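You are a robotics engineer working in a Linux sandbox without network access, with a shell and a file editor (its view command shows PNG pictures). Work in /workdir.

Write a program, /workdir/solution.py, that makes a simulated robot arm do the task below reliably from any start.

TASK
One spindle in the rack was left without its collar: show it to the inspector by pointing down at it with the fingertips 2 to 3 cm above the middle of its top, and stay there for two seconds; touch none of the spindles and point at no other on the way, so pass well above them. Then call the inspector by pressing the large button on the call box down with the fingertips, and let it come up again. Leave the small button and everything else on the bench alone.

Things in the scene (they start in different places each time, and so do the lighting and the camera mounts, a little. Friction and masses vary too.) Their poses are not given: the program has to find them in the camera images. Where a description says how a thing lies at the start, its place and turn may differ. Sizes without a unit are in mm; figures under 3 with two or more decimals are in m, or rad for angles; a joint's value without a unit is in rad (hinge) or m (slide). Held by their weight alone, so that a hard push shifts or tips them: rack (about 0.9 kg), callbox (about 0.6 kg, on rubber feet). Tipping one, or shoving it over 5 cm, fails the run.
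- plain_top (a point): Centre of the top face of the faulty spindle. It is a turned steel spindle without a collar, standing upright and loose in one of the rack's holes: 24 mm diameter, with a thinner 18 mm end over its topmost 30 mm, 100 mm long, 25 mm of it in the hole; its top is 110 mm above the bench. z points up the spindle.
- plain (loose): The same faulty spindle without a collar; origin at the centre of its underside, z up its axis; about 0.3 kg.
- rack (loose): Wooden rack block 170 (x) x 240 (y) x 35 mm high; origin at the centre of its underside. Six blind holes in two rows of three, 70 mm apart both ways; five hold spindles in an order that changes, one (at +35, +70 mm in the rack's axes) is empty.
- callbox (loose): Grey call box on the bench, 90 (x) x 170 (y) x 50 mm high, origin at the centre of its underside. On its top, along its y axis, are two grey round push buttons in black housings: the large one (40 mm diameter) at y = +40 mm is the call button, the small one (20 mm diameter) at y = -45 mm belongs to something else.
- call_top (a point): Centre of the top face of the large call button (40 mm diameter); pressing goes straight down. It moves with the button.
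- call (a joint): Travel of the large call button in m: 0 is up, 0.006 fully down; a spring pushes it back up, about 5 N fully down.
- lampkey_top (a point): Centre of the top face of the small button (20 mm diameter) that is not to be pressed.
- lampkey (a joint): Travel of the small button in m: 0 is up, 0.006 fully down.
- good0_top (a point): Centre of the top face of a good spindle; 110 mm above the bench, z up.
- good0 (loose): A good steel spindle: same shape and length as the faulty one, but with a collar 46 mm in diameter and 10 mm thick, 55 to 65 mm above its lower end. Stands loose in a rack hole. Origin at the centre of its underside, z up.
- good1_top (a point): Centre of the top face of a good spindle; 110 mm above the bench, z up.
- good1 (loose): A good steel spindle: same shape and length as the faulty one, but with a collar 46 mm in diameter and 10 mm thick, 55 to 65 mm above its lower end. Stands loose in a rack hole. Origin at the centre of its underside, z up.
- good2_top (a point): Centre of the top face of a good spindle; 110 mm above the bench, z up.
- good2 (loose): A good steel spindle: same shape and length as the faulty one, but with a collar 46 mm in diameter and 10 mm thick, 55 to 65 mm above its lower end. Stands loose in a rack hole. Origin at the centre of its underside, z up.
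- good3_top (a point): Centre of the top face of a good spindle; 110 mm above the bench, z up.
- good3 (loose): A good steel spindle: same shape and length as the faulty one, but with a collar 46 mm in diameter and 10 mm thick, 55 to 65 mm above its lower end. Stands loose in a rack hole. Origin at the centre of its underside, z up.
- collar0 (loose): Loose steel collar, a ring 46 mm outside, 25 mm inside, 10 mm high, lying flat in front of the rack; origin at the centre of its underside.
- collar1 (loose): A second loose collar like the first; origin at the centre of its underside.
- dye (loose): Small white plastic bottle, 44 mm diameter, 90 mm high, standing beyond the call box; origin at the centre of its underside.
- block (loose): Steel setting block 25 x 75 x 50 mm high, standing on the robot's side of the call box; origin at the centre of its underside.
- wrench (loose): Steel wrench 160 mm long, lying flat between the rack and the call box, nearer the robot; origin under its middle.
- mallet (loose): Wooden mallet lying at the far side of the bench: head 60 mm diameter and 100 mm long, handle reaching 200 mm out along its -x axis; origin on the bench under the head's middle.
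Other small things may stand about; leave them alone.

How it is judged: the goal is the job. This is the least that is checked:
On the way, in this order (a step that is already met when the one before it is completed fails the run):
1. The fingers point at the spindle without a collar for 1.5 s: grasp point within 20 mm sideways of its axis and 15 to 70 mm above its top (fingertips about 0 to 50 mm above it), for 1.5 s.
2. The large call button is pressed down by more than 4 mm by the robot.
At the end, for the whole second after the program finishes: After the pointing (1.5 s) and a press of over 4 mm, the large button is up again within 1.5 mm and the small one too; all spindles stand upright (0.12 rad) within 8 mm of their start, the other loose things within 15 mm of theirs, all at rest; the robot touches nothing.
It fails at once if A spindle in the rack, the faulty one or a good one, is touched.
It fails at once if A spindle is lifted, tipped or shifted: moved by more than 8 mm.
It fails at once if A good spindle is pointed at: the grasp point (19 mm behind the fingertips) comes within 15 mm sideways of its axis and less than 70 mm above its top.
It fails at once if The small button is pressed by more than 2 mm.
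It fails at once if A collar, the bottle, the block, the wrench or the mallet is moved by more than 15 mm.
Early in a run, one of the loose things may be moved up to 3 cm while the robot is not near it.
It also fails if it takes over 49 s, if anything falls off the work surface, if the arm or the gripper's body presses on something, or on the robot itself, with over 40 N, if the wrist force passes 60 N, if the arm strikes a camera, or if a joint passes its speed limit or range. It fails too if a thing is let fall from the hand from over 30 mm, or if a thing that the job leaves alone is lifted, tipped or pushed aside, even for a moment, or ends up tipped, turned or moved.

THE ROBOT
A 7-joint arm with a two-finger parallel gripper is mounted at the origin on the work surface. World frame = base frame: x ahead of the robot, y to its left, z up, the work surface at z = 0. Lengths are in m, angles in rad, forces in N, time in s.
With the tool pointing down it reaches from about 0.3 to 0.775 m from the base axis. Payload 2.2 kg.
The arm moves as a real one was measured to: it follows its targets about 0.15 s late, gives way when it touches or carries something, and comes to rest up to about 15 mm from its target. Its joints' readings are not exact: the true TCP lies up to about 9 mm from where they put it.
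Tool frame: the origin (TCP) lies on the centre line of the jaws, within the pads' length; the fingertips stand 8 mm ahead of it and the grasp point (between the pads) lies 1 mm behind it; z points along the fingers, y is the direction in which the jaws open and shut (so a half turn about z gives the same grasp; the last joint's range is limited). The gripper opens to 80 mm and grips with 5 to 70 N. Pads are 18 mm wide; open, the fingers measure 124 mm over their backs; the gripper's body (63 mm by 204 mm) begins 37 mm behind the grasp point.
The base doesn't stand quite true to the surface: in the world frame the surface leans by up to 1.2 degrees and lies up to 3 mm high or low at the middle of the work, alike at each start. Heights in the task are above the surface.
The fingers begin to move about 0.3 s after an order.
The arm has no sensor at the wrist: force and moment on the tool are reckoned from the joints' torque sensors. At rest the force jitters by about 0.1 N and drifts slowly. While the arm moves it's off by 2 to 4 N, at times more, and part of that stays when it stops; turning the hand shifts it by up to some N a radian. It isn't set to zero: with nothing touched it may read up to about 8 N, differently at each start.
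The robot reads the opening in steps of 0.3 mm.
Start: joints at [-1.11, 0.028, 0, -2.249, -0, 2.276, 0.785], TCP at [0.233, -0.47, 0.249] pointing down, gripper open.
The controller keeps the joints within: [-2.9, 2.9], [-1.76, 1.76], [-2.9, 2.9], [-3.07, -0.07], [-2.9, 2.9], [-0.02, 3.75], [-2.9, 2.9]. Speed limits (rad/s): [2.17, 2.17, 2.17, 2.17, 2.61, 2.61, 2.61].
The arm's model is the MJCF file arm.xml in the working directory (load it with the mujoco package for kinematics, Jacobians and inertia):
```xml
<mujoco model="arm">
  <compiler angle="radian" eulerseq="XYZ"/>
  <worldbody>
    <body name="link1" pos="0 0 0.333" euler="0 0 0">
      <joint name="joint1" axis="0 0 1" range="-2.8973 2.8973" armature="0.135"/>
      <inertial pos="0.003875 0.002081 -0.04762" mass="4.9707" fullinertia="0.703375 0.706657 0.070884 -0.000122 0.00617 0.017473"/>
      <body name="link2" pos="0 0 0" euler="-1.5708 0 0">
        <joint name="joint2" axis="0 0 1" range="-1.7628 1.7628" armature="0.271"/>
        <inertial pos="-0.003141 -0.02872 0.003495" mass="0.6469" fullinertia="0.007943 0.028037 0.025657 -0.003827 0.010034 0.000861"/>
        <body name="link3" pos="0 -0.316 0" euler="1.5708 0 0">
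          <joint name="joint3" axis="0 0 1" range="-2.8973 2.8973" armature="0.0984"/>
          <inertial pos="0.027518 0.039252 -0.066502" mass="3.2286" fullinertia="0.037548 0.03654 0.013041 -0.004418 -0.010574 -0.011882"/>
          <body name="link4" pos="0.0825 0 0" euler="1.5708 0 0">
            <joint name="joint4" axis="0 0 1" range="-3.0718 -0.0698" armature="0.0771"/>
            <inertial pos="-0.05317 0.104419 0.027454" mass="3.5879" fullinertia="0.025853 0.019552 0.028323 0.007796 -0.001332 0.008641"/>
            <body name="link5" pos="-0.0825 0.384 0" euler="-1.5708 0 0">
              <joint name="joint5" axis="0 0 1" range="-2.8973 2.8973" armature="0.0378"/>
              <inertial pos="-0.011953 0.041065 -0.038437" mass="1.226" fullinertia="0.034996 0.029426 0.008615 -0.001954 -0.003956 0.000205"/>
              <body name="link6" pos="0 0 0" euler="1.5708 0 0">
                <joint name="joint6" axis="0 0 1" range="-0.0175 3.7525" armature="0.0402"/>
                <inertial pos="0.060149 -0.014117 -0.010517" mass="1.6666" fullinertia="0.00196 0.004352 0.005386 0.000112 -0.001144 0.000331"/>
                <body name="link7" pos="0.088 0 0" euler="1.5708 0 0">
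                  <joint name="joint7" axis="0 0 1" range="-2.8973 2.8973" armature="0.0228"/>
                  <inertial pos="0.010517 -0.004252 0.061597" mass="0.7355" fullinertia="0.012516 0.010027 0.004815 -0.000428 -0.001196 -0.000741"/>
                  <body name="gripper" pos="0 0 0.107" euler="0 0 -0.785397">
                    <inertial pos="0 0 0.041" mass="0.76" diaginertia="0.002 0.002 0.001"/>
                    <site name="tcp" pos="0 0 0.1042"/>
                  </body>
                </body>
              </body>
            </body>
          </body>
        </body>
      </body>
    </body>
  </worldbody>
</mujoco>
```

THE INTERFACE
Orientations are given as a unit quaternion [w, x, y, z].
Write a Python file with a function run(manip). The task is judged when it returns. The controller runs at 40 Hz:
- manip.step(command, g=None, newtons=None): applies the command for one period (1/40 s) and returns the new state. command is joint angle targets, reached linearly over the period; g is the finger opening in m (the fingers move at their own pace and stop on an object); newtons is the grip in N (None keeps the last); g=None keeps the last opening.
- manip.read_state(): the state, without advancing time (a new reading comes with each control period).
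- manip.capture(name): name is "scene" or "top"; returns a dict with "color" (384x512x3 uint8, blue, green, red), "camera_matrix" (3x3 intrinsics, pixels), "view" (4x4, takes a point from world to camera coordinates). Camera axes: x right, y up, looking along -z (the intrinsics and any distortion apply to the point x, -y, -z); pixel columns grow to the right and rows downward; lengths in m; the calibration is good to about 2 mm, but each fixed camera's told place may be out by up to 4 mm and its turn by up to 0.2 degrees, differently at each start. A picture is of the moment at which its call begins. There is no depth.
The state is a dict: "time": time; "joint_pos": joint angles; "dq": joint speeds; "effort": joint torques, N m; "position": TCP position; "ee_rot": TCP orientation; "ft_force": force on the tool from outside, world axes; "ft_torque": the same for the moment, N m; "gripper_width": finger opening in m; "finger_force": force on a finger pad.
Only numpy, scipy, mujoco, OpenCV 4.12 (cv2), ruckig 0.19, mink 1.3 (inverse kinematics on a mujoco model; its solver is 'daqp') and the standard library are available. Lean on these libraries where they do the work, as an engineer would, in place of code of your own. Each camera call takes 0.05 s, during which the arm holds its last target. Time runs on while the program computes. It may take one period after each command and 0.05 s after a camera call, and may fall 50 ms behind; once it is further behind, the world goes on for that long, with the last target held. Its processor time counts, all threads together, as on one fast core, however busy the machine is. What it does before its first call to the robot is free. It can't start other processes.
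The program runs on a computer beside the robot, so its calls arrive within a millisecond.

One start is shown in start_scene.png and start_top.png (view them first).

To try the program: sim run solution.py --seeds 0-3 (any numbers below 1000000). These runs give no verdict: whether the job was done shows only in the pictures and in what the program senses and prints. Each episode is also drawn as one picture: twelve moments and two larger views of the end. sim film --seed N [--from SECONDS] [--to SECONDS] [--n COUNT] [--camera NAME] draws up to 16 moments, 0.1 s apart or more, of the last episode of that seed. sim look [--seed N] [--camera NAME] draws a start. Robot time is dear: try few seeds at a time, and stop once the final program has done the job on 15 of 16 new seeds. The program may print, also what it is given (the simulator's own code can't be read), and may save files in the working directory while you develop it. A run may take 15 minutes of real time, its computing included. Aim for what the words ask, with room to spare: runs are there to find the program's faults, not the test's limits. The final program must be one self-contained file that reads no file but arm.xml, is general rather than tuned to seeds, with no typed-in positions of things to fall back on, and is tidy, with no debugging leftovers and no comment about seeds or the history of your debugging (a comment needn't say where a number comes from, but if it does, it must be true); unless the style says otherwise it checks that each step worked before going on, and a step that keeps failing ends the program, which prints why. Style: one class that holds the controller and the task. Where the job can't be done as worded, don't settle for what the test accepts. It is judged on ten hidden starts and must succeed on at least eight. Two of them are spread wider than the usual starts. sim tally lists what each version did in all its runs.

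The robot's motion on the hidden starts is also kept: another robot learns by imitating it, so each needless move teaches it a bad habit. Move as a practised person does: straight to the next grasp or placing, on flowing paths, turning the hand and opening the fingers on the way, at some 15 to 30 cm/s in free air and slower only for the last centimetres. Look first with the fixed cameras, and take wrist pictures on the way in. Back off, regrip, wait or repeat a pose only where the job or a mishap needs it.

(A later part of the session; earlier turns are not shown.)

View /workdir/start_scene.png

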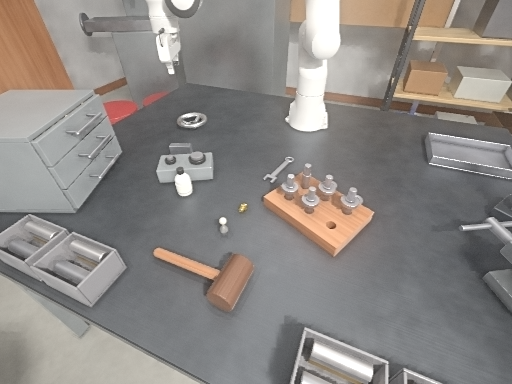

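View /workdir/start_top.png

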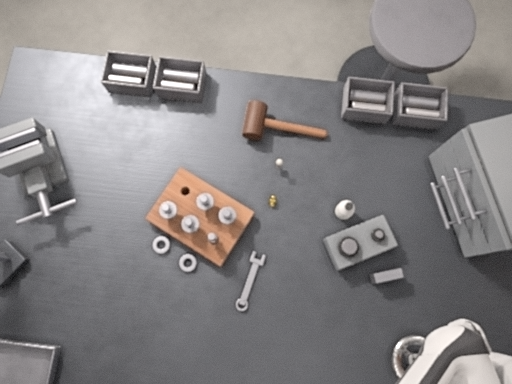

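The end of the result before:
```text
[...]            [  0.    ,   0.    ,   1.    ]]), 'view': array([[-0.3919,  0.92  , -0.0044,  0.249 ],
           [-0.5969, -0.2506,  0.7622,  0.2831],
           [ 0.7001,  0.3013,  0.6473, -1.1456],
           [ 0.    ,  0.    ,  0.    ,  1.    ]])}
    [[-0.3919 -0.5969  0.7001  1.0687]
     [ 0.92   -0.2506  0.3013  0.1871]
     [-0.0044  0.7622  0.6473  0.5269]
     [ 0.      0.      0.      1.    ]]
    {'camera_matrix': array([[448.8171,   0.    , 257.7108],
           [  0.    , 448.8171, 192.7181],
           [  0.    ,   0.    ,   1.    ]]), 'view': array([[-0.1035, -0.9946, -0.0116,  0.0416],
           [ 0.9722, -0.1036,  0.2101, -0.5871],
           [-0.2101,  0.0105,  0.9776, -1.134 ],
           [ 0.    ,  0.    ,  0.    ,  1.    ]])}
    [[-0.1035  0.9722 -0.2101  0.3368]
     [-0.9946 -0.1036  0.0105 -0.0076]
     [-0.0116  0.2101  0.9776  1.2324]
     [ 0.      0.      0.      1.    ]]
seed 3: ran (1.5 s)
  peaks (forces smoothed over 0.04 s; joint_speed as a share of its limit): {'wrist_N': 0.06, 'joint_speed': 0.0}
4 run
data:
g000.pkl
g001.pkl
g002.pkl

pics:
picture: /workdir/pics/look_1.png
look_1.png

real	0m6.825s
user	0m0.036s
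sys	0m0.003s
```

```bash
cd /workdir; rm data/*; cat > grab.py <<'E'
import numpy as np, pickle, os, glob
def run(manip):
    s=manip.read_state()
    d={'state':s}
    for n in ('scene','top'):
        d[n]=manip.capture(n)
        d[n+'2']=manip.capture(n)
    k=int(abs(d['top']['view'][0,3])*1e7)%100000
    pickle.dump(d,open(f'data/g{k:05d}.pkl','wb'))
    print(k, list(d['top'].keys()))
E
sim run grab.py --seeds 0-15 | grep -v peaks | paste - - - | tee data/list.txt; cat > mk.py <<'E'
import re,os
for l in open('data/list.txt'):
    m=re.match(r'seed (\d+).*printed:\s+(\d+)',l)
    if m: os.rename(f'data/g{int(m[2]):05d}.pkl',f'data/s{int(m[1])}.pkl')
E
python mk.py; ls data
cat > mont.py <<'E'
import pickle,cv2,numpy as np
for n in ('top','scene'):
    for k in (0,8):
        ims=[pickle.load(open(f'data/s{i}.pkl','rb'))[n]['color'] for i in range(k,k+8)]
        ims.append(ims[0]*0)
        cv2.imwrite(f'pics/m_{n}{k}.png',np.vstack([np.hstack(ims[j*3:j*3+3]) for j in range(3)]))
E
python mont.py
```

View /workdir/pics/m_top0.png

View /workdir/pics/m_scene0.png

```text
seed 0: ran (1.5 s)	  printed:	    62592 ['color', 'camera_matrix', 'view']
seed 1: ran (1.5 s)	  printed:	    61058 ['color', 'camera_matrix', 'view']
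seed 2: ran (1.5 s)	  printed:	    16002 ['color', 'camera_matrix', 'view']
seed 3: ran (1.5 s)	  printed:	    52433 ['color', 'camera_matrix', 'view']
seed 4: ran (1.5 s)	  printed:	    35423 ['color', 'camera_matrix', 'view']
seed 5: ran (1.5 s)	  printed:	    40412 ['color', 'camera_matrix', 'view']
seed 6: ran (1.5 s)	  printed:	    86217 ['color', 'camera_matrix', 'view']
seed 7: ran (1.5 s)	  printed:	    81444 ['color', 'camera_matrix', 'view']
seed 8: ran (1.5 s)	  printed:	    17914 ['color', 'camera_matrix', 'view']
seed 9: ran (1.5 s)	  printed:	    30275 ['color', 'camera_matrix', 'view']
seed 10: ran (1.5 s)	  printed:	    89980 ['color', 'camera_matrix', 'view']
seed 11: ran (1.5 s)	  printed:	    29793 ['color', 'camera_matrix', 'view']
seed 12: ran (1.5 s)	  printed:	    87221 ['color', 'camera_matrix', 'view']
seed 13: ran (1.5 s)	  printed:	    25615 ['color', 'camera_matrix', 'view']
seed 14: ran (1.5 s)	  printed:	    2013 ['color', 'camera_matrix', 'view']
seed 15: ran (1.5 s)	  printed:	    64662 ['color', 'camera_matrix', 'view']
16 run		
list.txt
s0.pkl
s1.pkl
s10.pkl
s11.pkl
s12.pkl
s13.pkl
s14.pkl
s15.pkl
s2.pkl
s3.pkl
s4.pkl
s5.pkl
s6.pkl
s7.pkl
s8.pkl
s9.pkl
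```

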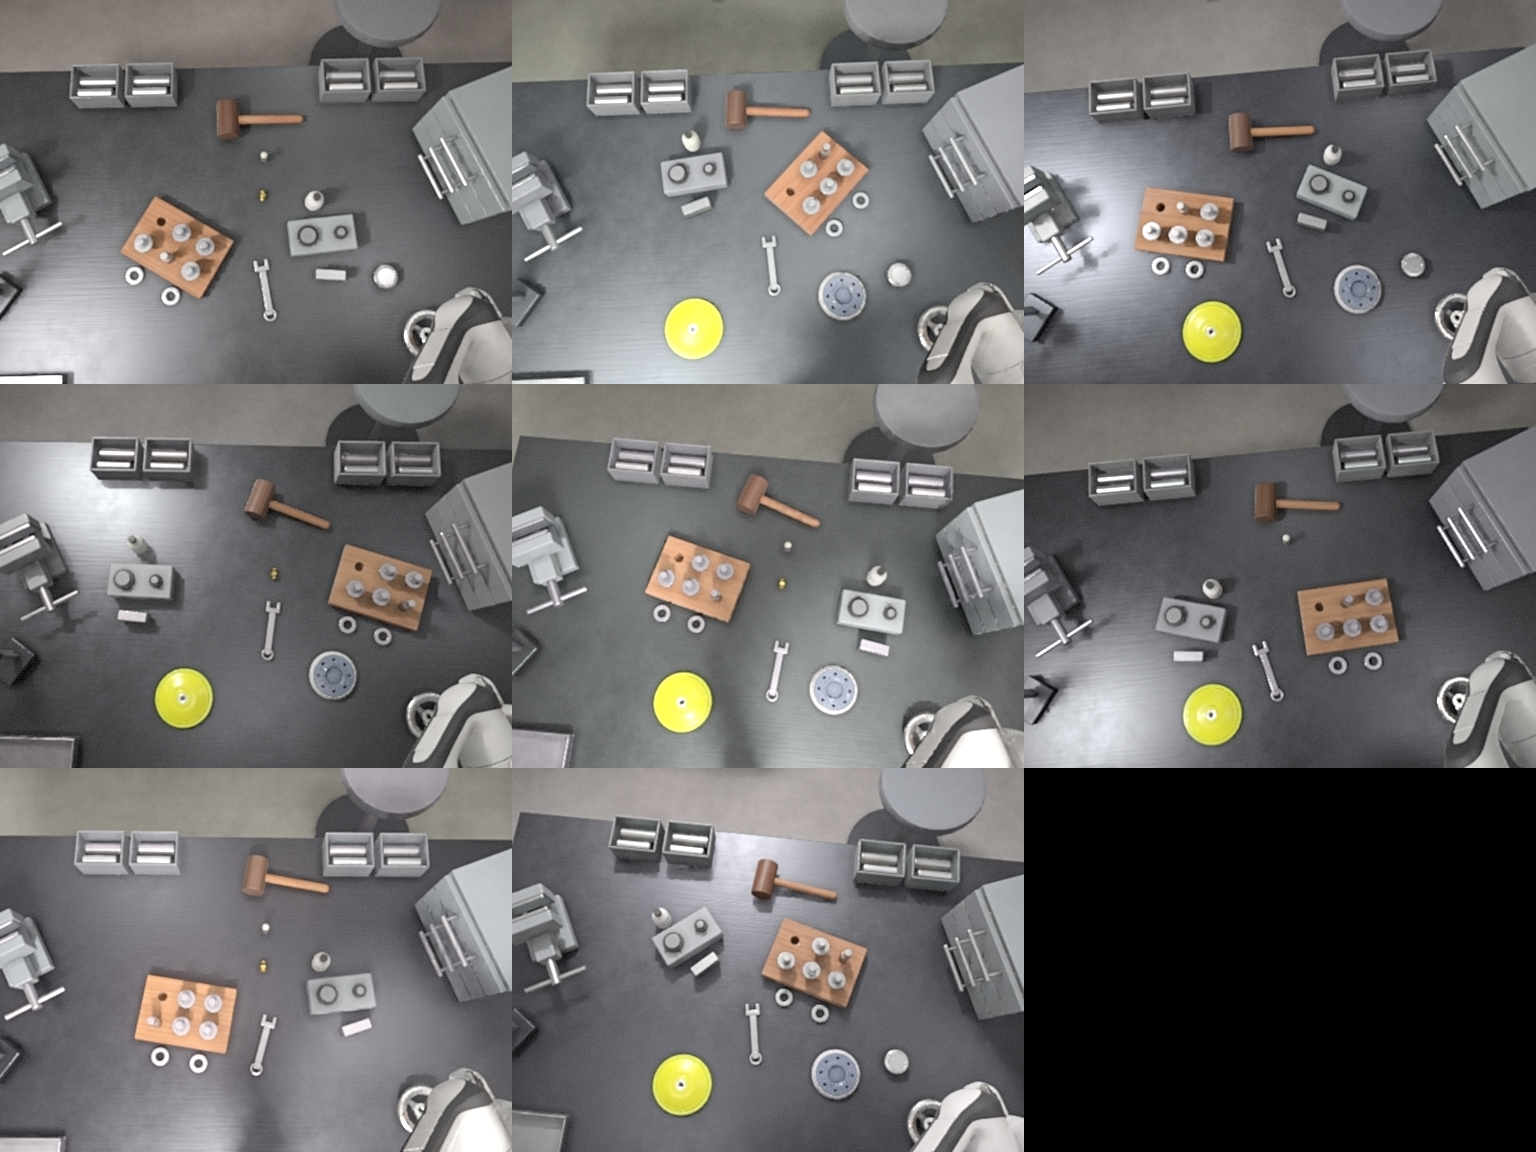

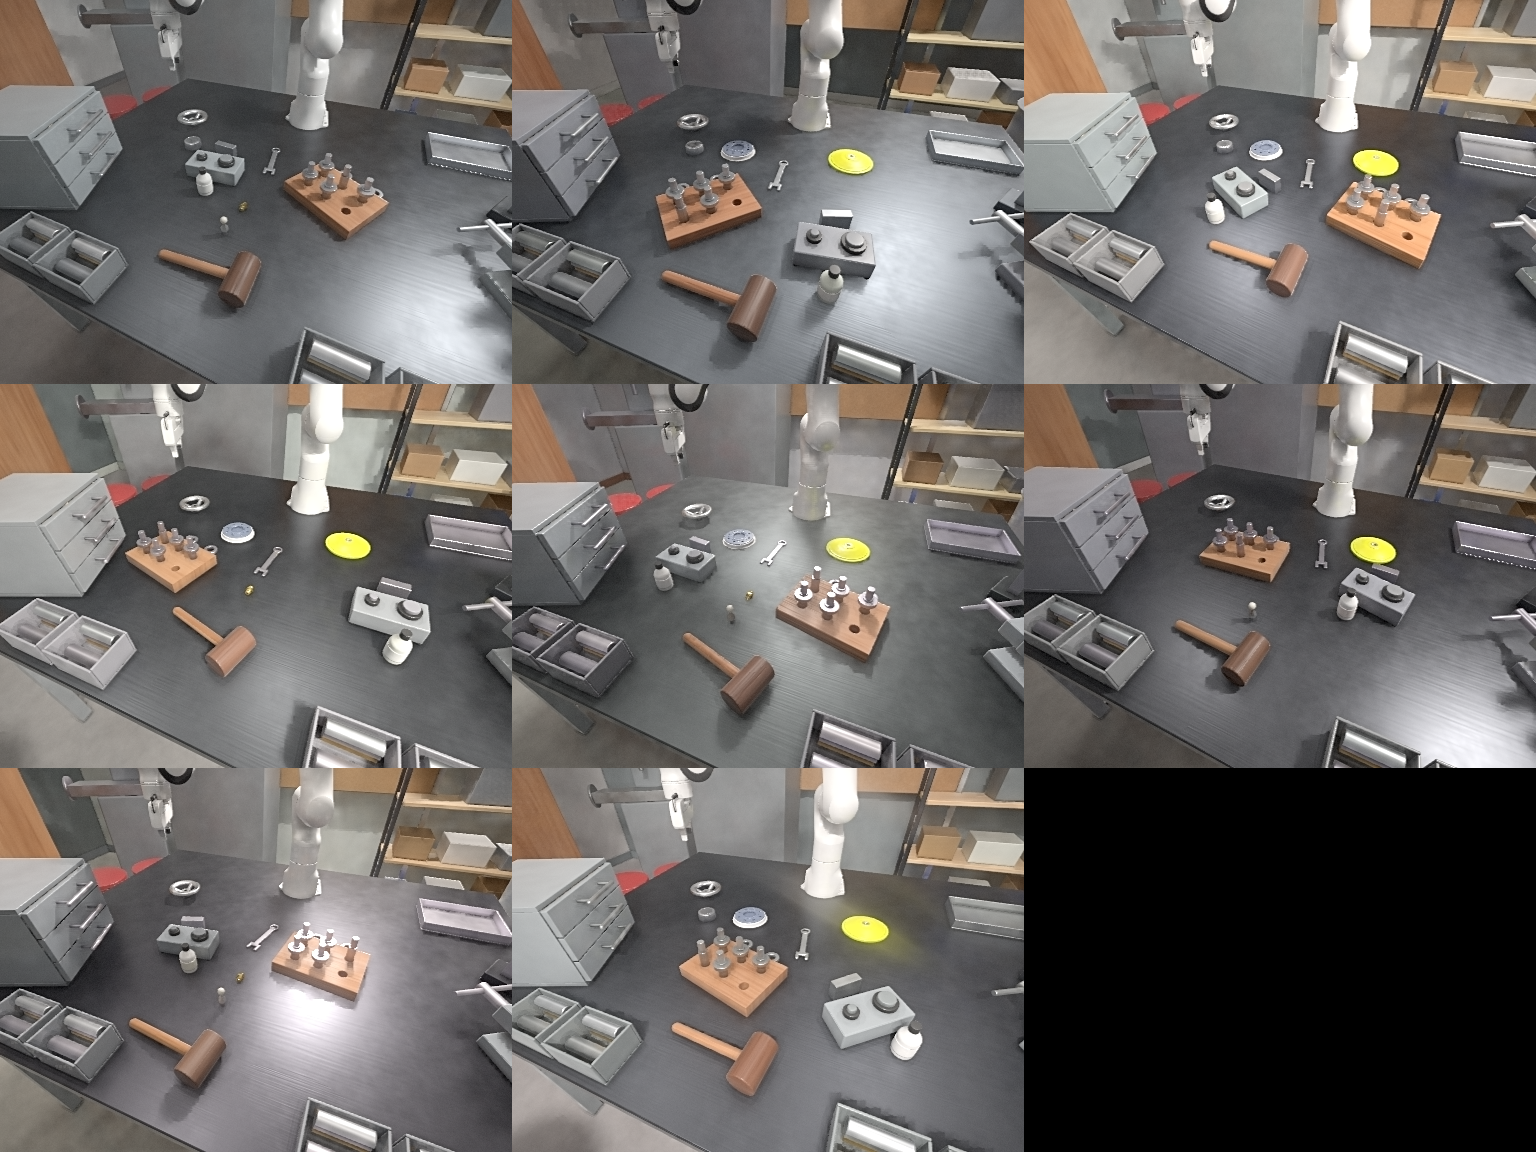

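```bash
cd /workdir; cat > crop.py <<'E'
import pickle,cv2,numpy as np
def cr(i,n,x,y,w=64,h=48,s=6):
    im=pickle.load(open(f'data/s{i}.pkl','rb'))[n]['color']
    return cv2.resize(im[y-h:y+h,x-w:x+w],None,fx=s,fy=s,interpolation=cv2.INTER_CUBIC)
cv2.imwrite('pics/c.png',np.vstack([np.hstack([cr(0,'top',178,245),cr(0,'top',322,235)]),np.hstack([cr(0,'scene',335,190),cr(0,'scene',215,165)]),np.hstack([cr(3,'top',140,195),cr(3,'scene',390,230)])]))
d=pickle.load(open('data/s0.pkl','rb'))
print((d['top']['color'].astype(float)-d['top2']['color']).std(),(d['scene']['color'].astype(float)-d['scene2']['color']).std(), np.abs(d['top']['view']-d['top2']['view']).max())
E
python crop.py
```

View /workdir/pics/m_top8.png

View /workdir/pics/c.png

```text
3.4512771741914303 2.2776774468574366 0.0
```

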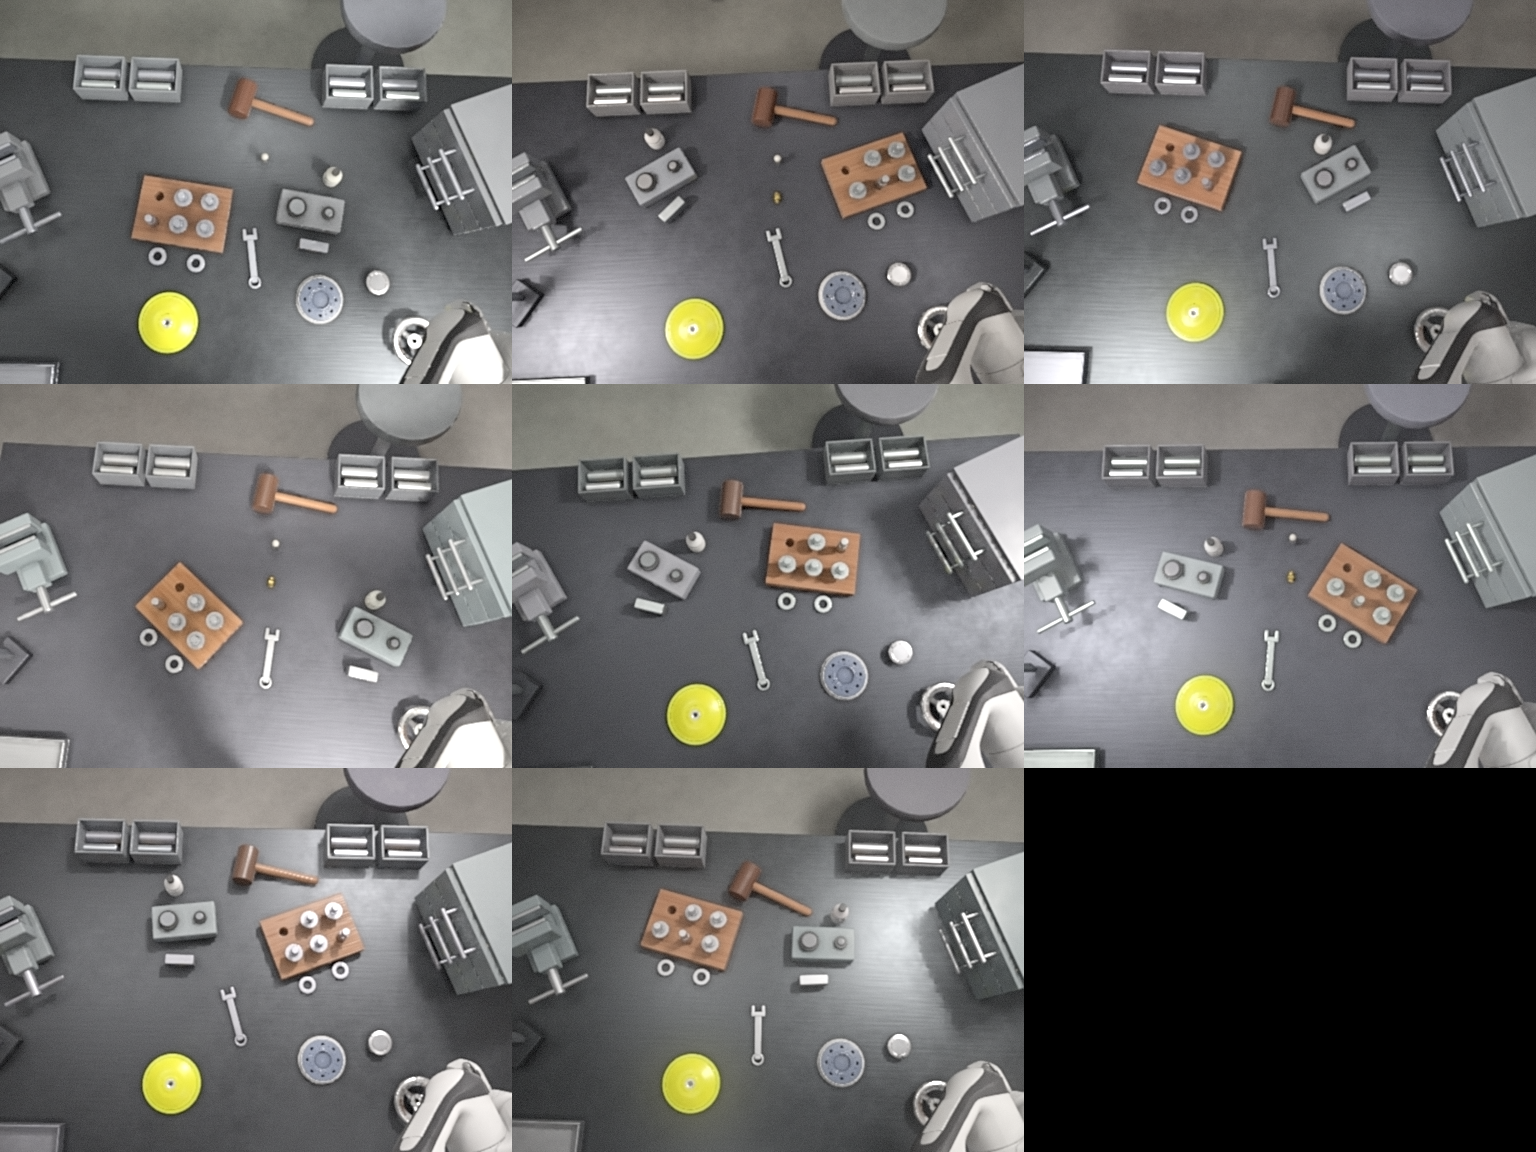

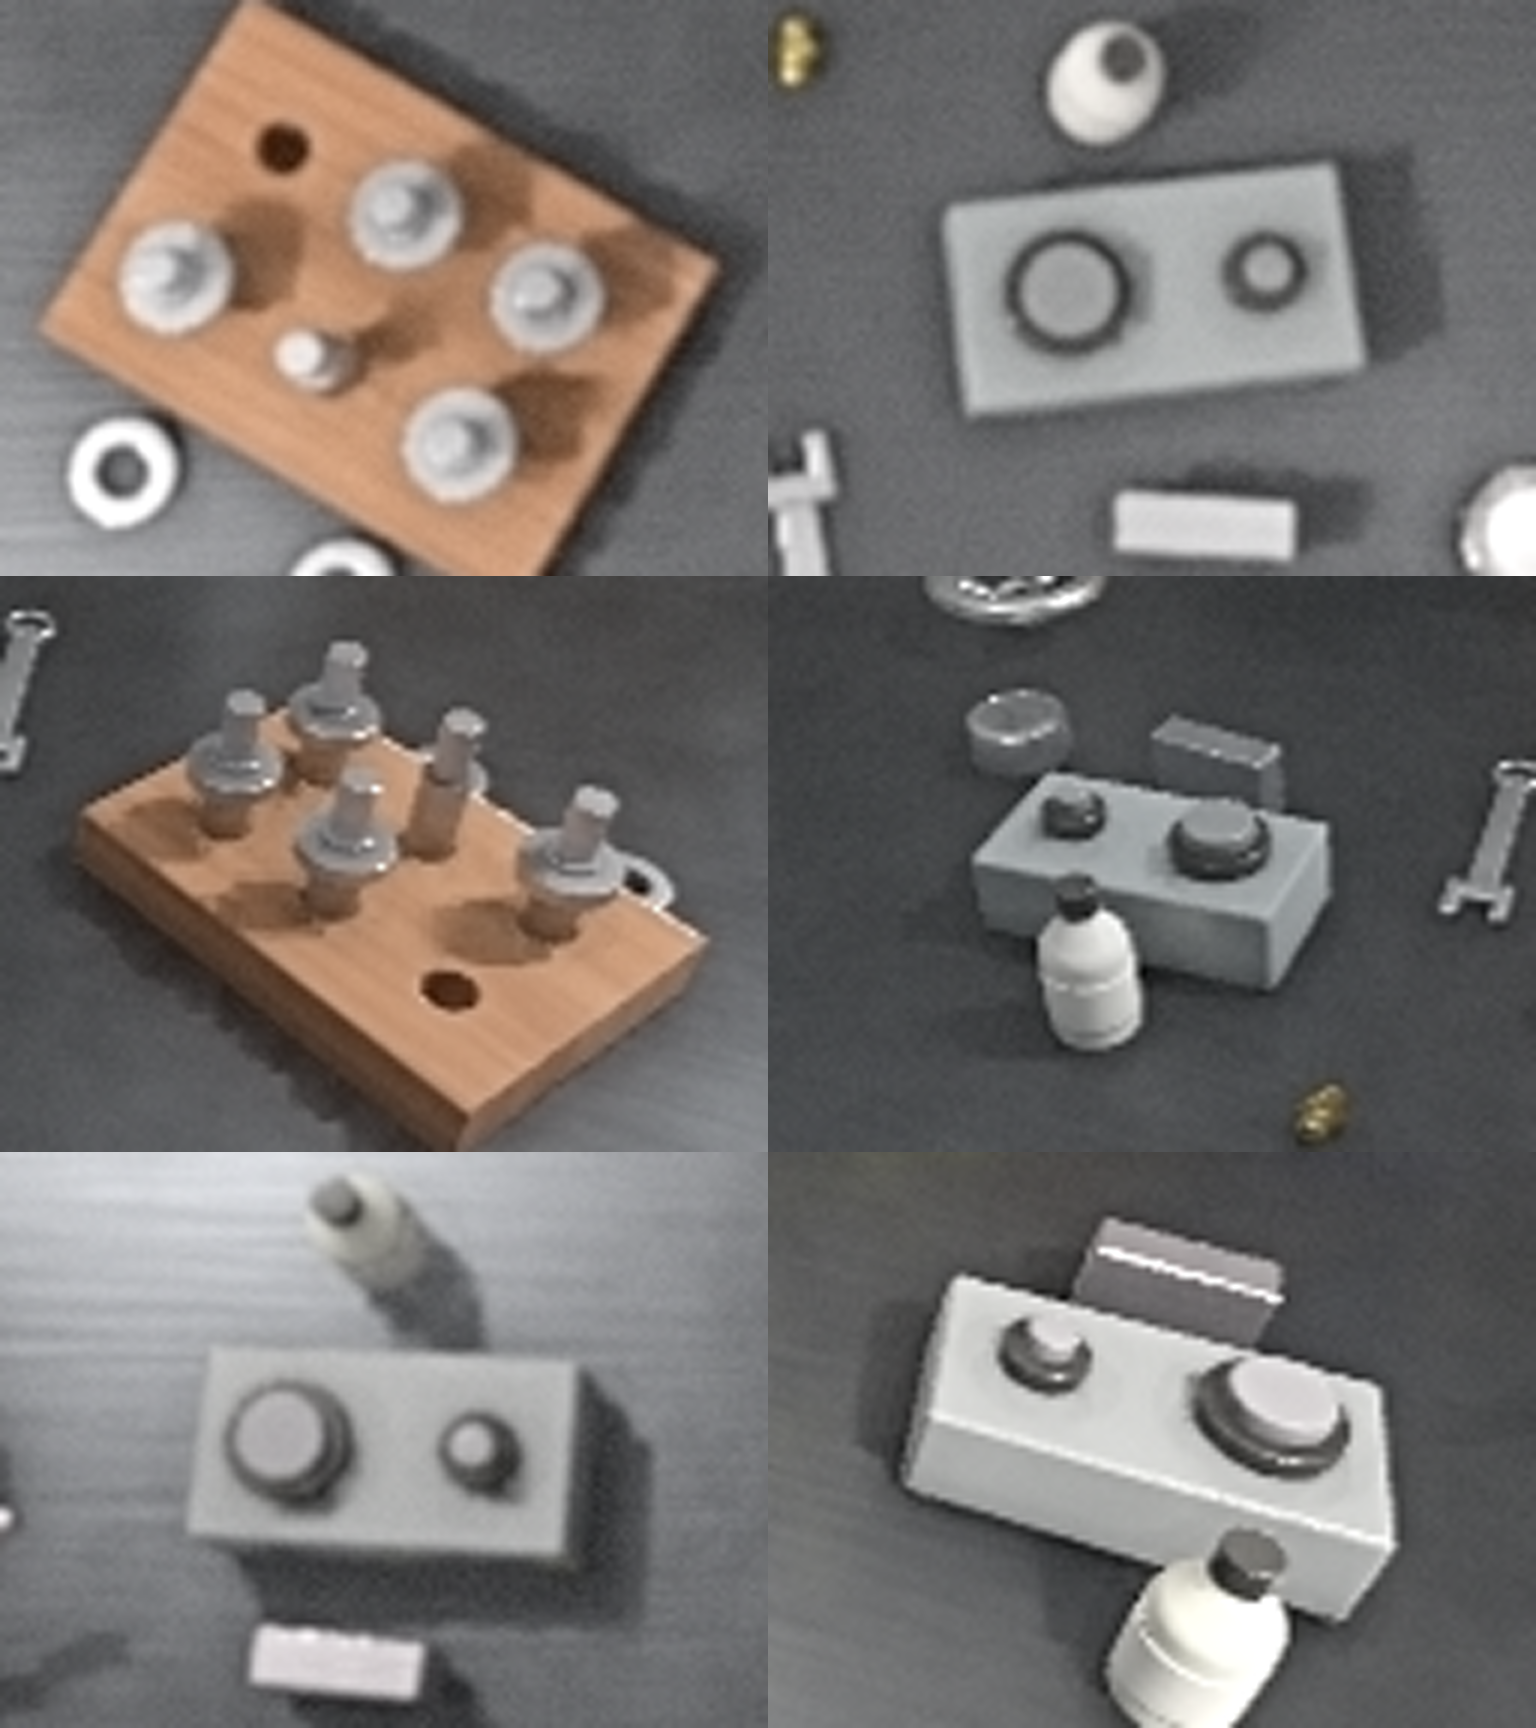

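```bash
cd /workdir; cat > util.py <<'E'
import pickle,cv2,numpy as np
np.set_printoptions(precision=4,suppress=True,linewidth=160)
def load(i): return pickle.load(open(f'data/s{i}.pkl','rb'))
def proj(c,P):
    P=np.asarray(P,float); q=(P@c['view'][:3,:3].T+c['view'][:3,3])*[1,-1,-1]
    u=q@c['camera_matrix'].T; return u[...,:2]/u[...,2:]
def ray(c,uv):
    T=np.linalg.inv(c['view']); d=np.linalg.inv(c['camera_matrix'])@[uv[0],uv[1],1]*[1,-1,-1]
    d=T[:3,:3]@d; return T[:3,3],d/np.linalg.norm(d)
def tri(obs):
    A=np.zeros((3,3));b=np.zeros(3)
    for c,uv in obs:
        o,d=ray(c,uv);M=np.eye(3)-np.outer(d,d);A+=M;b+=M@o
    return np.linalg.solve(A,b)
def onz(c,uv,z):
    o,d=ray(c,uv); return o+d*(z-o[2])/d[2]
E
python - <<'E'
from util import *
d=load(0)
cv2.imwrite('pics/c.png',np.hstack([cv2.resize(d['top']['color'][40:384,312:512],None,fx=3,fy=3,interpolation=cv2.INTER_CUBIC),cv2.resize(d['scene']['color'][0:258,0:240],None,fx=4,fy=4,interpolation=cv2.INTER_CUBIC)]))
print('front bottom corners',onz(d['top'],(413,126),0),onz(d['top'],(462,222),0),onz(d['scene'],(77,209),0),onz(d['scene'],(122,149),0))
E
```

View /workdir/pics/c.png

```text
front bottom corners [ 0.7785 -0.463   0.    ] [ 0.5027 -0.568   0.    ] [ 0.7708 -0.4635  0.    ] [ 0.4841 -0.5729  0.    ]
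```

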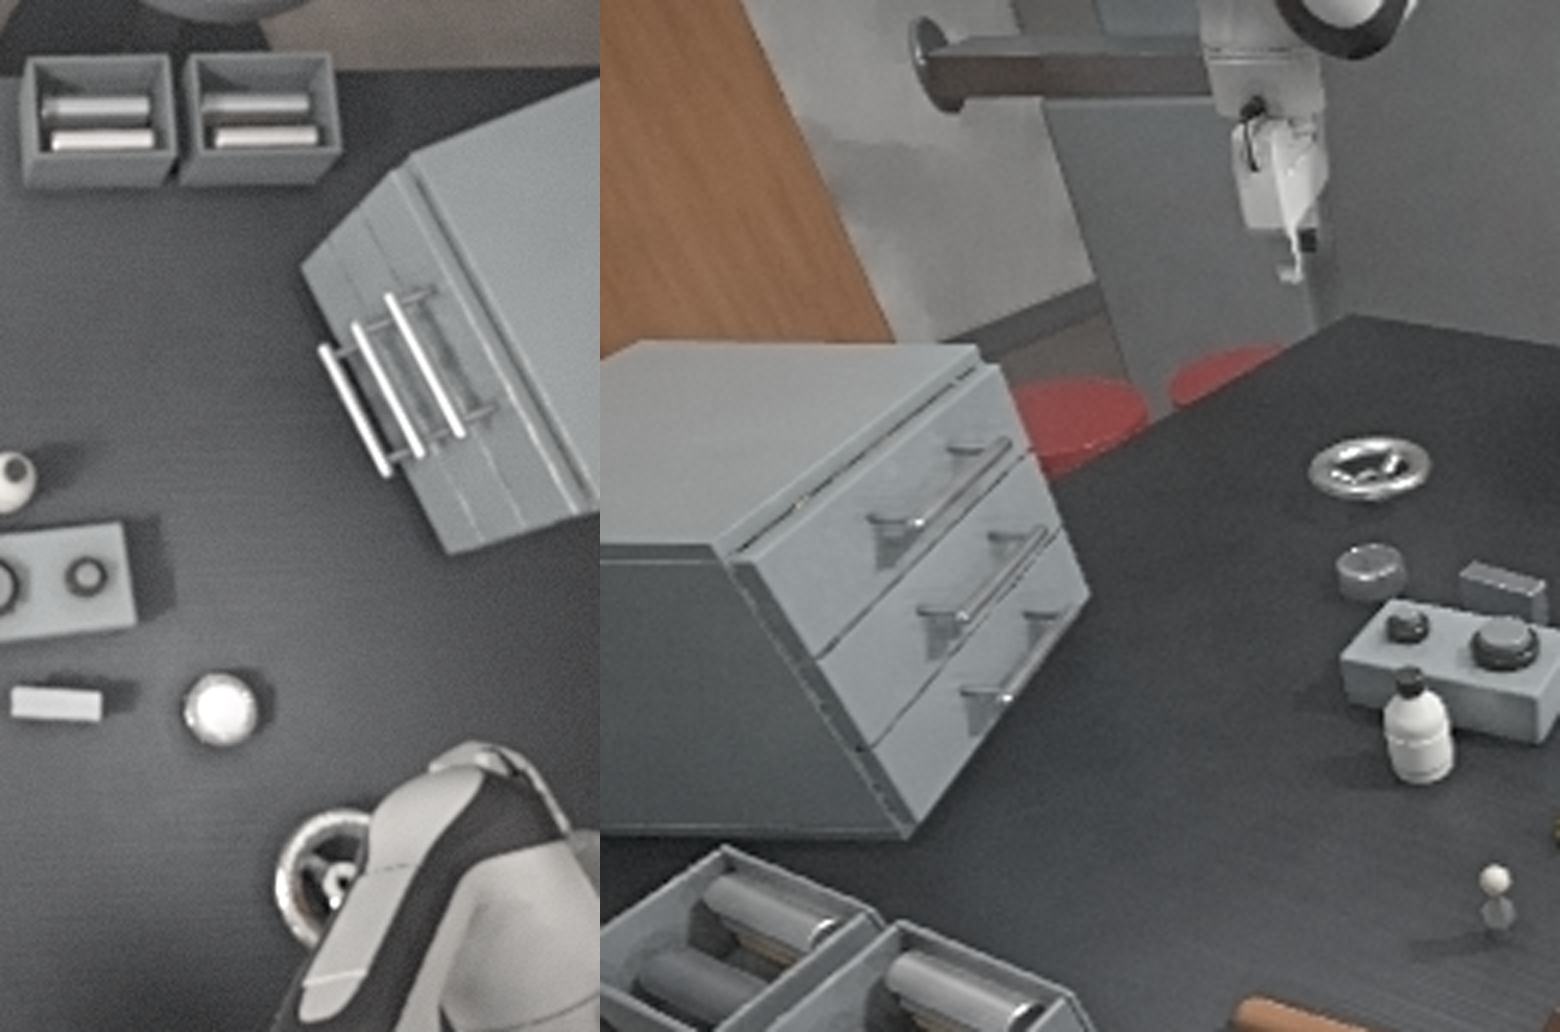

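```bash
cd /workdir; cat > coarse.py <<'E'
from util import *
import time
X0,X1,Y0,Y1=0.22,0.88,-0.58,0.58
def plan(c,z,cell):
    """image resampled on plane z; column = x, row = y"""
    P=c['camera_matrix']@(c['view'][:3]*[[1],[-1],[-1]])
    G=np.array([[cell,0,X0],[0,cell,Y0],[0,0,z],[0,0,1]])
    return cv2.warpPerspective(c['color'],P@G,(int((X1-X0)/cell),int((Y1-Y0)/cell)),flags=cv2.INTER_LINEAR|cv2.WARP_INVERSE_MAP).astype(np.float32)
def wood(im):
    b,g,r=im[...,0],im[...,1],im[...,2]
    return np.clip(((r-b)/(r+10)-0.10)/0.12,0,1)*np.clip(((r-g)/(r+10)-0.03)/0.07,0,1)
def rack(c):
    cell=.005
    w=wood(plan(c,.035,cell)); n=36
    x,y=np.meshgrid(*[np.arange(-n,n+1)*cell]*2)
    best=(-1,)
    for a in np.radians(np.arange(-90,90,5)):
        u,v=x*np.cos(a)+y*np.sin(a),-x*np.sin(a)+y*np.cos(a)
        d=np.maximum(abs(u)-.085,abs(v)-.12)
        i=(d<0)&(d>-.025); o=(d>0.005)&(d<.025)
        s=cv2.filter2D(w,-1,(i/i.sum()-o/o.sum()).astype(np.float32),borderType=cv2.BORDER_CONSTANT)
        _,m,_,p=cv2.minMaxLoc(s)
        if m>best[0]: best=(m,X0+p[0]*cell,Y0+p[1]*cell,a)
    return best
def rings(g,cell,rs):
    n=int(rs[-1]/cell)+3
    x,y=np.meshgrid(*[np.arange(-n,n+1)*cell]*2); r=np.hypot(x,y)
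    out=[]
    for a in rs:
        k=np.exp(-.5*((r-a)/.0015)**2); out.append(cv2.filter2D(g,-1,(k/k.sum()).astype(np.float32)))
    return out
def box(c):
    cell=.0025
    g=np.log(plan(c,.062,cell).mean(2)+10)
    a,b,cc=rings(g,cell,[.014,.024,.035]); big=np.minimum(a-b,cc-b)
    a,b,cc=rings(g,cell,[.003,.014,.025]); small=np.minimum(a-b,cc-b)
    small=cv2.dilate(small,np.ones((3,3)))
    pk=np.argwhere((big==cv2.dilate(big,np.ones((9,9))))&(big>.05))
    res=[]
    an=np.radians(np.arange(0,360,2))
    for r,cl in pk:
        rr=np.clip(np.round(r-.085/cell*np.cos(an)).astype(int),0,g.shape[0]-1); c2=np.clip(np.round(cl+.085/cell*np.sin(an)).astype(int),0,g.shape[1]-1)
        s=small[rr,c2];k=s.argmax()
        res.append((min(big[r,cl],s[k]),big[r,cl],s[k],X0+cl*cell+.04*np.sin(an[k]),Y0+r*cell-.04*np.cos(an[k]),(an[k]+np.pi)%(2*np.pi)-np.pi))
    return sorted(res)[::-1]
if __name__=='__main__':
  for i in range(16):
    c=load(i)['top']; t=time.process_time(); r=rack(c);t1=time.process_time(); b=box(c)
    print(i,np.array(r),np.array(b[0]),np.array(b[1][:3]),round(t1-t,3),round(time.process_time()-t1,3))
E
python coarse.py
```

```text
0 [ 0.9143  0.455   0.195  -0.5236] [ 0.5962  0.5962  0.5993  0.4728 -0.1849  0.0698] [0.2424 0.258  0.2424] 0.094 0.073
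1 [ 0.954   0.62   -0.14    0.7854] [0.4794 0.5206 0.4794 0.6542 0.1977 0.1047] [0.2322 0.2322 0.4634] 0.093 0.073
2 [ 0.9234  0.54    0.25   -0.2618] [ 0.6214  0.6214  0.6401  0.5825 -0.1571 -0.5236] [0.2377 0.2377 0.2657] 0.091 0.06
3 [ 0.902   0.55   -0.325  -0.2618] [ 0.387   0.387   0.5362  0.5522  0.3251 -0.0698] [0.2129 0.2129 0.2658] 0.078 0.066
4 [ 0.8859  0.575   0.195  -0.2618] [ 0.5275  0.5275  0.5299  0.5219 -0.2821 -0.1396] [0.1813 0.2335 0.1813] 0.081 0.058
5 [ 0.9391  0.46   -0.18    0.    ] [ 0.482   0.482   0.5188  0.4926  0.232  -0.3142] [0.2797 0.2797 0.3821] 0.084 0.061
6 [ 0.8946  0.455   0.165  -0.1745] [ 0.4402  0.4402  0.4414  0.5092 -0.2423  0.1047] [0.1977 0.2017 0.1977] 0.082 0.07
7 [ 0.9368  0.595  -0.115  -0.2618] [0.4619 0.4739 0.4619 0.6321 0.2335 0.6632] [0.1881 0.1881 0.3372] 0.086 0.064
8 [ 0.9093  0.53    0.175  -0.0873] [ 0.4741  0.5412  0.4741  0.5431 -0.1694 -0.1745] [0.2949 0.2949 0.3331] 0.08 0.059
9 [ 0.8389  0.64   -0.3     0.2618] [0.5766 0.5766 0.5906 0.6588 0.2847 0.4887] [0.2966 0.3172 0.2966] 0.077 0.07
10 [ 0.8441  0.635   0.23   -0.2618] [ 0.5505  0.5818  0.5505  0.6263 -0.1728  0.4887] [0.1819 0.216  0.1819] 0.088 0.065
11 [ 0.9257  0.475   0.185  -0.6981] [ 0.4901  0.572   0.4901  0.445  -0.3185 -0.4538] [0.2382 0.2382 0.4225] 0.082 0.068
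12 [ 0.907   0.63   -0.14   -0.1745] [ 0.4344  0.4344  0.444   0.6326  0.2693 -0.5934] [0.357  0.4616 0.357 ] 0.084 0.058
13 [ 0.9193  0.54   -0.225  -0.6109] [ 0.3375  0.3375  0.3982  0.5915  0.2465 -0.2793] [0.1945 0.2705 0.1945] 0.09 0.068
14 [ 0.8717  0.64   -0.16    0.3491] [0.4921 0.4921 0.5164 0.6742 0.1852 0.1047] [0.2424 0.2499 0.2424] 0.075 0.065
15 [ 0.8557  0.66    0.225  -0.2618] [ 0.2684  0.2684  0.386   0.7888 -0.6176 -0.3491] [0.2357 0.2357 0.2828] 0.082 0.061
```

```bash
cd /workdir; cat > fine.py <<'E'
from util import *
import coarse
from scipy.optimize import least_squares
from scipy.ndimage import map_coordinates
def circle(x,y,z,r,n):
    a=np.linspace(0,2*np.pi,n,endpoint=False); N=np.c_[np.cos(a),np.sin(a),0*a]
    return np.array([x,y,z])+r*N,N
def rect(hx,hy,z):
    P=[];N=[]
    for s in(-1,1):
        for t in np.arange(-hy+.01,hy-.009,.008): P.append([s*hx,t,z]);N.append([s,0,0])
        for t in np.arange(-hx+.01,hx-.009,.008): P.append([t,s*hy,z]);N.append([0,s,0])
    return np.array(P),np.array(N,float)
def Rz(a): return np.array([[np.cos(a),-np.sin(a),0],[np.sin(a),np.cos(a),0],[0,0,1]])
def W(p,P): return P@Rz(p[3]).T+p[:3]
def edges(c,P,N,pol,rng):
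    uv=proj(c,P); T=np.cross([0,0,1],N); t=proj(c,P+1e-3*T)-uv; n=np.c_[t[:,1],-t[:,0]]; n/=np.linalg.norm(n,axis=1)[:,None]
    n*=np.sign(((proj(c,P+1e-3*N)-uv)*n).sum(1))[:,None]
    s=np.arange(-rng-.5,rng+.51,.25); q=(uv[:,None]+s[None,:,None]*n[:,None]).astype(np.float32)
    pr=cv2.remap(c['color'].astype(np.float32),q[...,0],q[...,1],cv2.INTER_CUBIC)
    g=pr[:,4:]-pr[:,:-4]
    g=np.linalg.norm(g,axis=2)/1.73 if pol==0 else pol*g.mean(2)
    k=g.argmax(1); ok=(k>0)&(k<g.shape[1]-1)&(g.max(1)>6); k=np.clip(k,1,g.shape[1]-2); i=np.arange(len(k))
    a,b,cc=g[i,k-1],g[i,k],g[i,k+1]; d=s[2:-2][k]+.25*.5*(a-cc)/np.minimum(a-2*b+cc,-1e-6)
    return uv+d[:,None]*n,n,ok
def fit(d,cams,model,p,free,pol=0):
    p=np.array(p,float); P,N=model
    for rng in (4,2.5,1.5,1.5):
        m=[edges(d[k],W(p,P),N@Rz(p[3]).T,pol,rng) for k in cams]
        def f(v):
            q=p.copy();q[free]=v
            return np.concatenate([((proj(d[k],W(q,P))-e)*n).sum(1)[ok] for k,(e,n,ok) in zip(cams,m)])
        r=least_squares(f,p[free],loss='cauchy',f_scale=.4,x_scale=.001); p[free]=r.x
    return p,np.median(abs(r.fun))
if __name__=='__main__':
  out=[]
  for i in range(16):
    d=load(i); r=coarse.rack(d['top']); b=[x for x in coarse.box(d['top']) if abs(x[4])<.5][0]
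    pr,e1=fit(d,['top'],rect(.085,.12,.035),[r[1],r[2],0,r[3]],[0,1,3])
    pr2,e2=fit(d,['top','scene'],rect(.085,.12,.035),pr,[0,1,2,3])
    pb,e3=fit(d,['top'],rect(.045,.085,.05),[b[3],b[4],0,b[5]],[0,1,3])
    pb2,e4=fit(d,['top','scene'],rect(.045,.085,.05),pb,[0,1,2,3])
    c0=W(pb2,np.array([[0,.04,.068]]))[0]
    pc,e5=fit(d,['top','scene'],circle(0,0,0,.02,30),[*c0,0],[0,1,2],-1)
    print(i,pr2,pb2,(pc[:3]-W(pb2,np.array([[0,.04,0]]))[0])*1000,np.array([e1,e2,e3,e4,e5]).round(2))
    out.append((pr2,pb2))
  A=np.array(out).reshape(-1,4); M=np.c_[np.ones(len(A)),A[:,0]-.55,A[:,1]]; s=np.linalg.lstsq(M,A[:,2])[0]; print(s,((M@s-A[:,2])*1000).reshape(-1,2).T.round(1))
  pickle.dump(out,open('data/poses.pkl','wb'))
E
python fine.py
```

```text
0 [ 0.4536  0.1915  0.0122 -0.5413] [ 0.473  -0.1824  0.004   0.0877] [ 0.3749 -2.1271 72.7703] [0.31 0.29 0.18 0.19 0.1 ]
1 [ 0.6194 -0.1384 -0.004   0.8008] [ 0.6549  0.1999 -0.0034  0.1218] [ 0.2615 -0.2659 69.0478] [0.12 0.22 0.17 0.17 0.14]
2 [ 0.5381  0.2509  0.0057 -0.2299] [ 0.5833 -0.1549  0.0019 -0.4977] [ 0.1661 -0.5257 68.465 ] [0.18 0.28 0.13 0.19 0.19]
3 [ 0.5535 -0.3209 -0.0037 -0.2853] [ 0.5525  0.3251  0.0028 -0.0168] [ 0.3829 -0.5256 73.5511] [0.18 0.2  0.21 0.19 0.35]
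4 [ 0.5732  0.1972  0.0021 -0.2416] [ 0.5229 -0.2813 -0.0059 -0.078 ] [ 0.3593 -0.5766 73.196 ] [0.25 0.34 0.17 0.2  0.21]
5 [ 0.4593 -0.1775 -0.0041  0.0392] [ 0.4929  0.2325  0.0019 -0.291 ] [ 0.2331 -0.9784 73.1579] [0.2  0.32 0.12 0.15 0.19]
6 [ 0.4528  0.168   0.0003 -0.1463] [ 0.5094 -0.2427 -0.0071  0.1309] [ 0.5662 -0.1588 73.1385] [0.34 0.24 0.34 0.26 0.14]
7 [ 0.6006 -0.1141 -0.0026 -0.2701] [0.6317 0.2355 0.0003 0.6875] [ 1.5156 -0.029  67.7058] [0.15 0.2  0.17 0.18 0.17]
8 [ 0.5309  0.1741 -0.0015 -0.1297] [ 0.5449 -0.1671 -0.0055 -0.1582] [-0.7311 -1.8392 71.6631] [0.35 0.24 0.23 0.25 0.15]
9 [ 0.638  -0.2959 -0.0015  0.2967] [0.6571 0.2824 0.0089 0.499 ] [-0.8494 -1.4502 73.3026] [0.12 0.21 0.14 0.18 0.16]
10 [ 0.6346  0.2344  0.0004 -0.2849] [ 0.6251 -0.1685 -0.0067  0.5345] [ 1.4533 -2.175  73.5516] [0.43 0.29 0.16 0.22 0.2 ]
11 [ 0.4765  0.1831  0.0017 -0.6938] [ 0.4473 -0.3217 -0.0084 -0.4187] [-0.8584  1.3758 75.2338] [0.23 0.27 0.12 0.21 0.21]
12 [ 0.633  -0.1412 -0.0053 -0.2118] [ 0.6338  0.2666 -0.0009 -0.5616] [-0.8312 -1.0808 73.349 ] [0.12 0.26 0.2  0.17 0.37]
13 [ 0.5385 -0.2252  0.0014 -0.5768] [ 0.591   0.2435  0.005  -0.2462] [ 0.0043 -1.3891 73.5803] [0.2  0.2  0.21 0.19 0.3 ]
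14 [ 0.6447 -0.1647 -0.0069  0.3731] [ 0.6763  0.1837 -0.0006  0.1247] [-0.7791  0.6486 73.1795] [0.16 0.29 0.14 0.18 0.3 ]
15 [ 0.6603  0.2228 -0.0002 -0.2473] [ 0.6299 -0.1382 -0.0049  0.0093] [ 0.3335 -0.572  75.0184] [0.16 0.23 0.37 0.21 0.4 ]
[-0.0006 -0.0161  0.0145] [[-8.4  0.2 -2.5 -1.6 -0.3  2.4  3.1 -0.5  3.7 -4.9  1.   1.6  1.3 -5.1  2.3  1.1]
 [-6.   4.  -5.3  1.3  1.6  1.8  3.6  1.2  2.5 -7.1  2.4  4.8  2.8 -2.7  0.6  1. ]]
```

```bash
cd /workdir; python - <<'E'
import re
s=''
for f in ('util.py','coarse.py','fine.py'):
    t=open(f).read().split("if __name__")[0].replace('from util import *','').replace('import coarse','')
    s+=t
s+='''
import mujoco, mink, ruckig
M=mujoco.MjModel.from_xml_path('arm.xml')
def bench(x,y): return -0.0006-0.015*(x-.55)+0.0145*y
def run(manip):
    log=[];pics=[]
    st=manip.read_state()
    def snap(tag):
        s=manip.read_state(); a=manip.capture('scene'); s2=manip.read_state(); b=manip.capture('top')
        pics.append(dict(tag=tag,state=s,state2=s2,scene=a,top=b)); return pics[-1]
    d=snap('start')
    def see(d):
        r=rack(d['top']); b=[x for x in box(d['top']) if abs(x[4])<.5][0]
        pr,_=fit(d,['top'],rect(.085,.12,.035),[r[1],r[2],bench(r[1],r[2]),r[3]],[0,1,3])
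        pb,_=fit(d,['top'],rect(.045,.085,.05),[b[3],b[4],bench(b[3],b[4]),b[5]],[0,1,3])
        return pr,pb
    for k in range(12):
        for j in range(16): manip.step(st['joint_pos'],0.0)
        d=snap('wait')
    pr,pb=see(d)
    w=wood(d['top']['color'].astype(np.float32)); g=d['top']['color'].mean(2); sc=[]
    for x in(-.035,.035):
        for y in(-.07,0,.07):
            uv=proj(d['top'],W(pr,circle(x,y,.075,.018,24)[0])); t=proj(d['top'],W(pr,np.array([[x,y,.11]])))
            if (x,y)!=(.035,.07): sc.append((map_coordinates(w,uv.T[::-1],order=1).mean(),x,y))
    _,x,y=max(sc); top=W(pr,np.array([[x,y,.11]]))[0]; but=W(pb,np.array([[0,.04,.073]]))[0]
    cfg=mink.Configuration(M); cfg.update(st['joint_pos'])
    task=mink.FrameTask('tcp','site',1.,1.); post=mink.PostureTask(M,cost=[0,0,.05,0,0,0,0]); post.set_target(st['joint_pos'])
    cur=np.r_[st['position'],2*np.arctan2(st['ee_rot'][2],st['ee_rot'][1])]
    hist=[st['joint_pos'].copy()]*7; bias=np.zeros(7)
    def tick(p,ki):
        nonlocal bias
        task.set_target(mink.SE3(np.r_[0,np.cos(p[3]/2),np.sin(p[3]/2),0,p[:3]]))
        for _ in range(2): cfg.integrate_inplace(mink.solve_ik(cfg,[task,post],.025,'daqp',1e-6),.025)
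        hist.append(cfg.q.copy()); s=manip.step(cfg.q+bias,0.0)
        bias=bias+ki*.025*(hist[-7]-s['joint_pos'])
        log.append((s,p.copy(),cfg.q.copy(),bias.copy())); return s
    def go(p,T,ki=0):
        nonlocal cur
        p=np.array(p); n=int(T*40)
        for u in np.arange(1,n+1)/n: tick(cur+(p-cur)*(10*u**3-15*u**4+6*u**5),ki)
        cur=p
    yaw=-np.pi/2
    go([*top[:2],.24,yaw],3.); go(cur,.5); snap('above')
    go([*top[:2],top[2]+.008+.035,yaw],1.); go(cur,1.); snap('point0'); go(cur,2.,2.); snap('point')
    go([*top[:2],.24,yaw],1.); go([*but[:2],.24,yaw],2.5); go([*but[:2],but[2]+.03,yaw],1.2); go(cur,1.,2.); snap('hover')
    f0=np.mean([l[0]['ft_force'][2] for l in log[-8:]],0)
    for k in range(160):
        cur=cur-[0,0,.015/40,0]; s=tick(cur,0)
        if s['ft_force'][2]-f0>13: break
    go(cur,.5); snap('press'); go(cur+[0,0,.06,0],1.); go(cur,.5); snap('end')
    k=int(abs(d['top']['view'][0,3])*1e7)%100000
    pickle.dump(dict(log=log,pics=pics,top=top,but=but,pr=pr,pb=pb),open(f'data/e{k}.pkl','wb')); print(k,top,but)
'''
open('exp1.py','w').write(s)
E
sim run exp1.py --seeds 0-3; ls pics
```

```text
seed 0: ran (25.82 s, 0.1 s of it while the program computed)
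  peaks (forces smoothed over 0.04 s; joint_speed as a share of its limit): {'wrist_N': 14.53, 'joint_speed': 0.59}
  printed:
    62592 [0.4249 0.2124 0.1137] [ 0.4704 -0.1433  0.0709]
seed 1: ran (25.64 s, 0.09 s of it while the program computed)
  peaks (forces smoothed over 0.04 s; joint_speed as a share of its limit): {'wrist_N': 13.25, 'joint_speed': 0.34}
  printed:
    61058 [ 0.6936 -0.162   0.1063] [0.649  0.2383 0.0737]
seed 2: ran (25.82 s, 0.1 s of it while the program computed)
  peaks (forces smoothed over 0.04 s; joint_speed as a share of its limit): {'wrist_N': 14.58, 'joint_speed': 0.56}
  printed:
    16002 [0.5727 0.2426 0.1132] [ 0.6036 -0.1203  0.0696]
seed 3: ran (25.77 s, 0.09 s of it while the program computed)
  peaks (forces smoothed over 0.04 s; joint_speed as a share of its limit): {'wrist_N': 13.89, 'joint_speed': 0.49}
  printed:
    52433 [ 0.4987 -0.3829  0.1047] [0.5541 0.3643 0.0771]
seed 0 drawn, picture: /workdir/pics/film_24_0.png
seed 1 drawn, picture: /workdir/pics/film_24_1.png
seed 2 drawn, picture: /workdir/pics/film_24_2.png
seed 3 drawn, picture: /workdir/pics/film_24_3.png
4 run
c.png
film_24_0.png
film_24_1.png
film_24_2.png
film_24_3.png
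look_1.png
m_scene0.png
m_scene8.png
m_top0.png
m_top8.png
```

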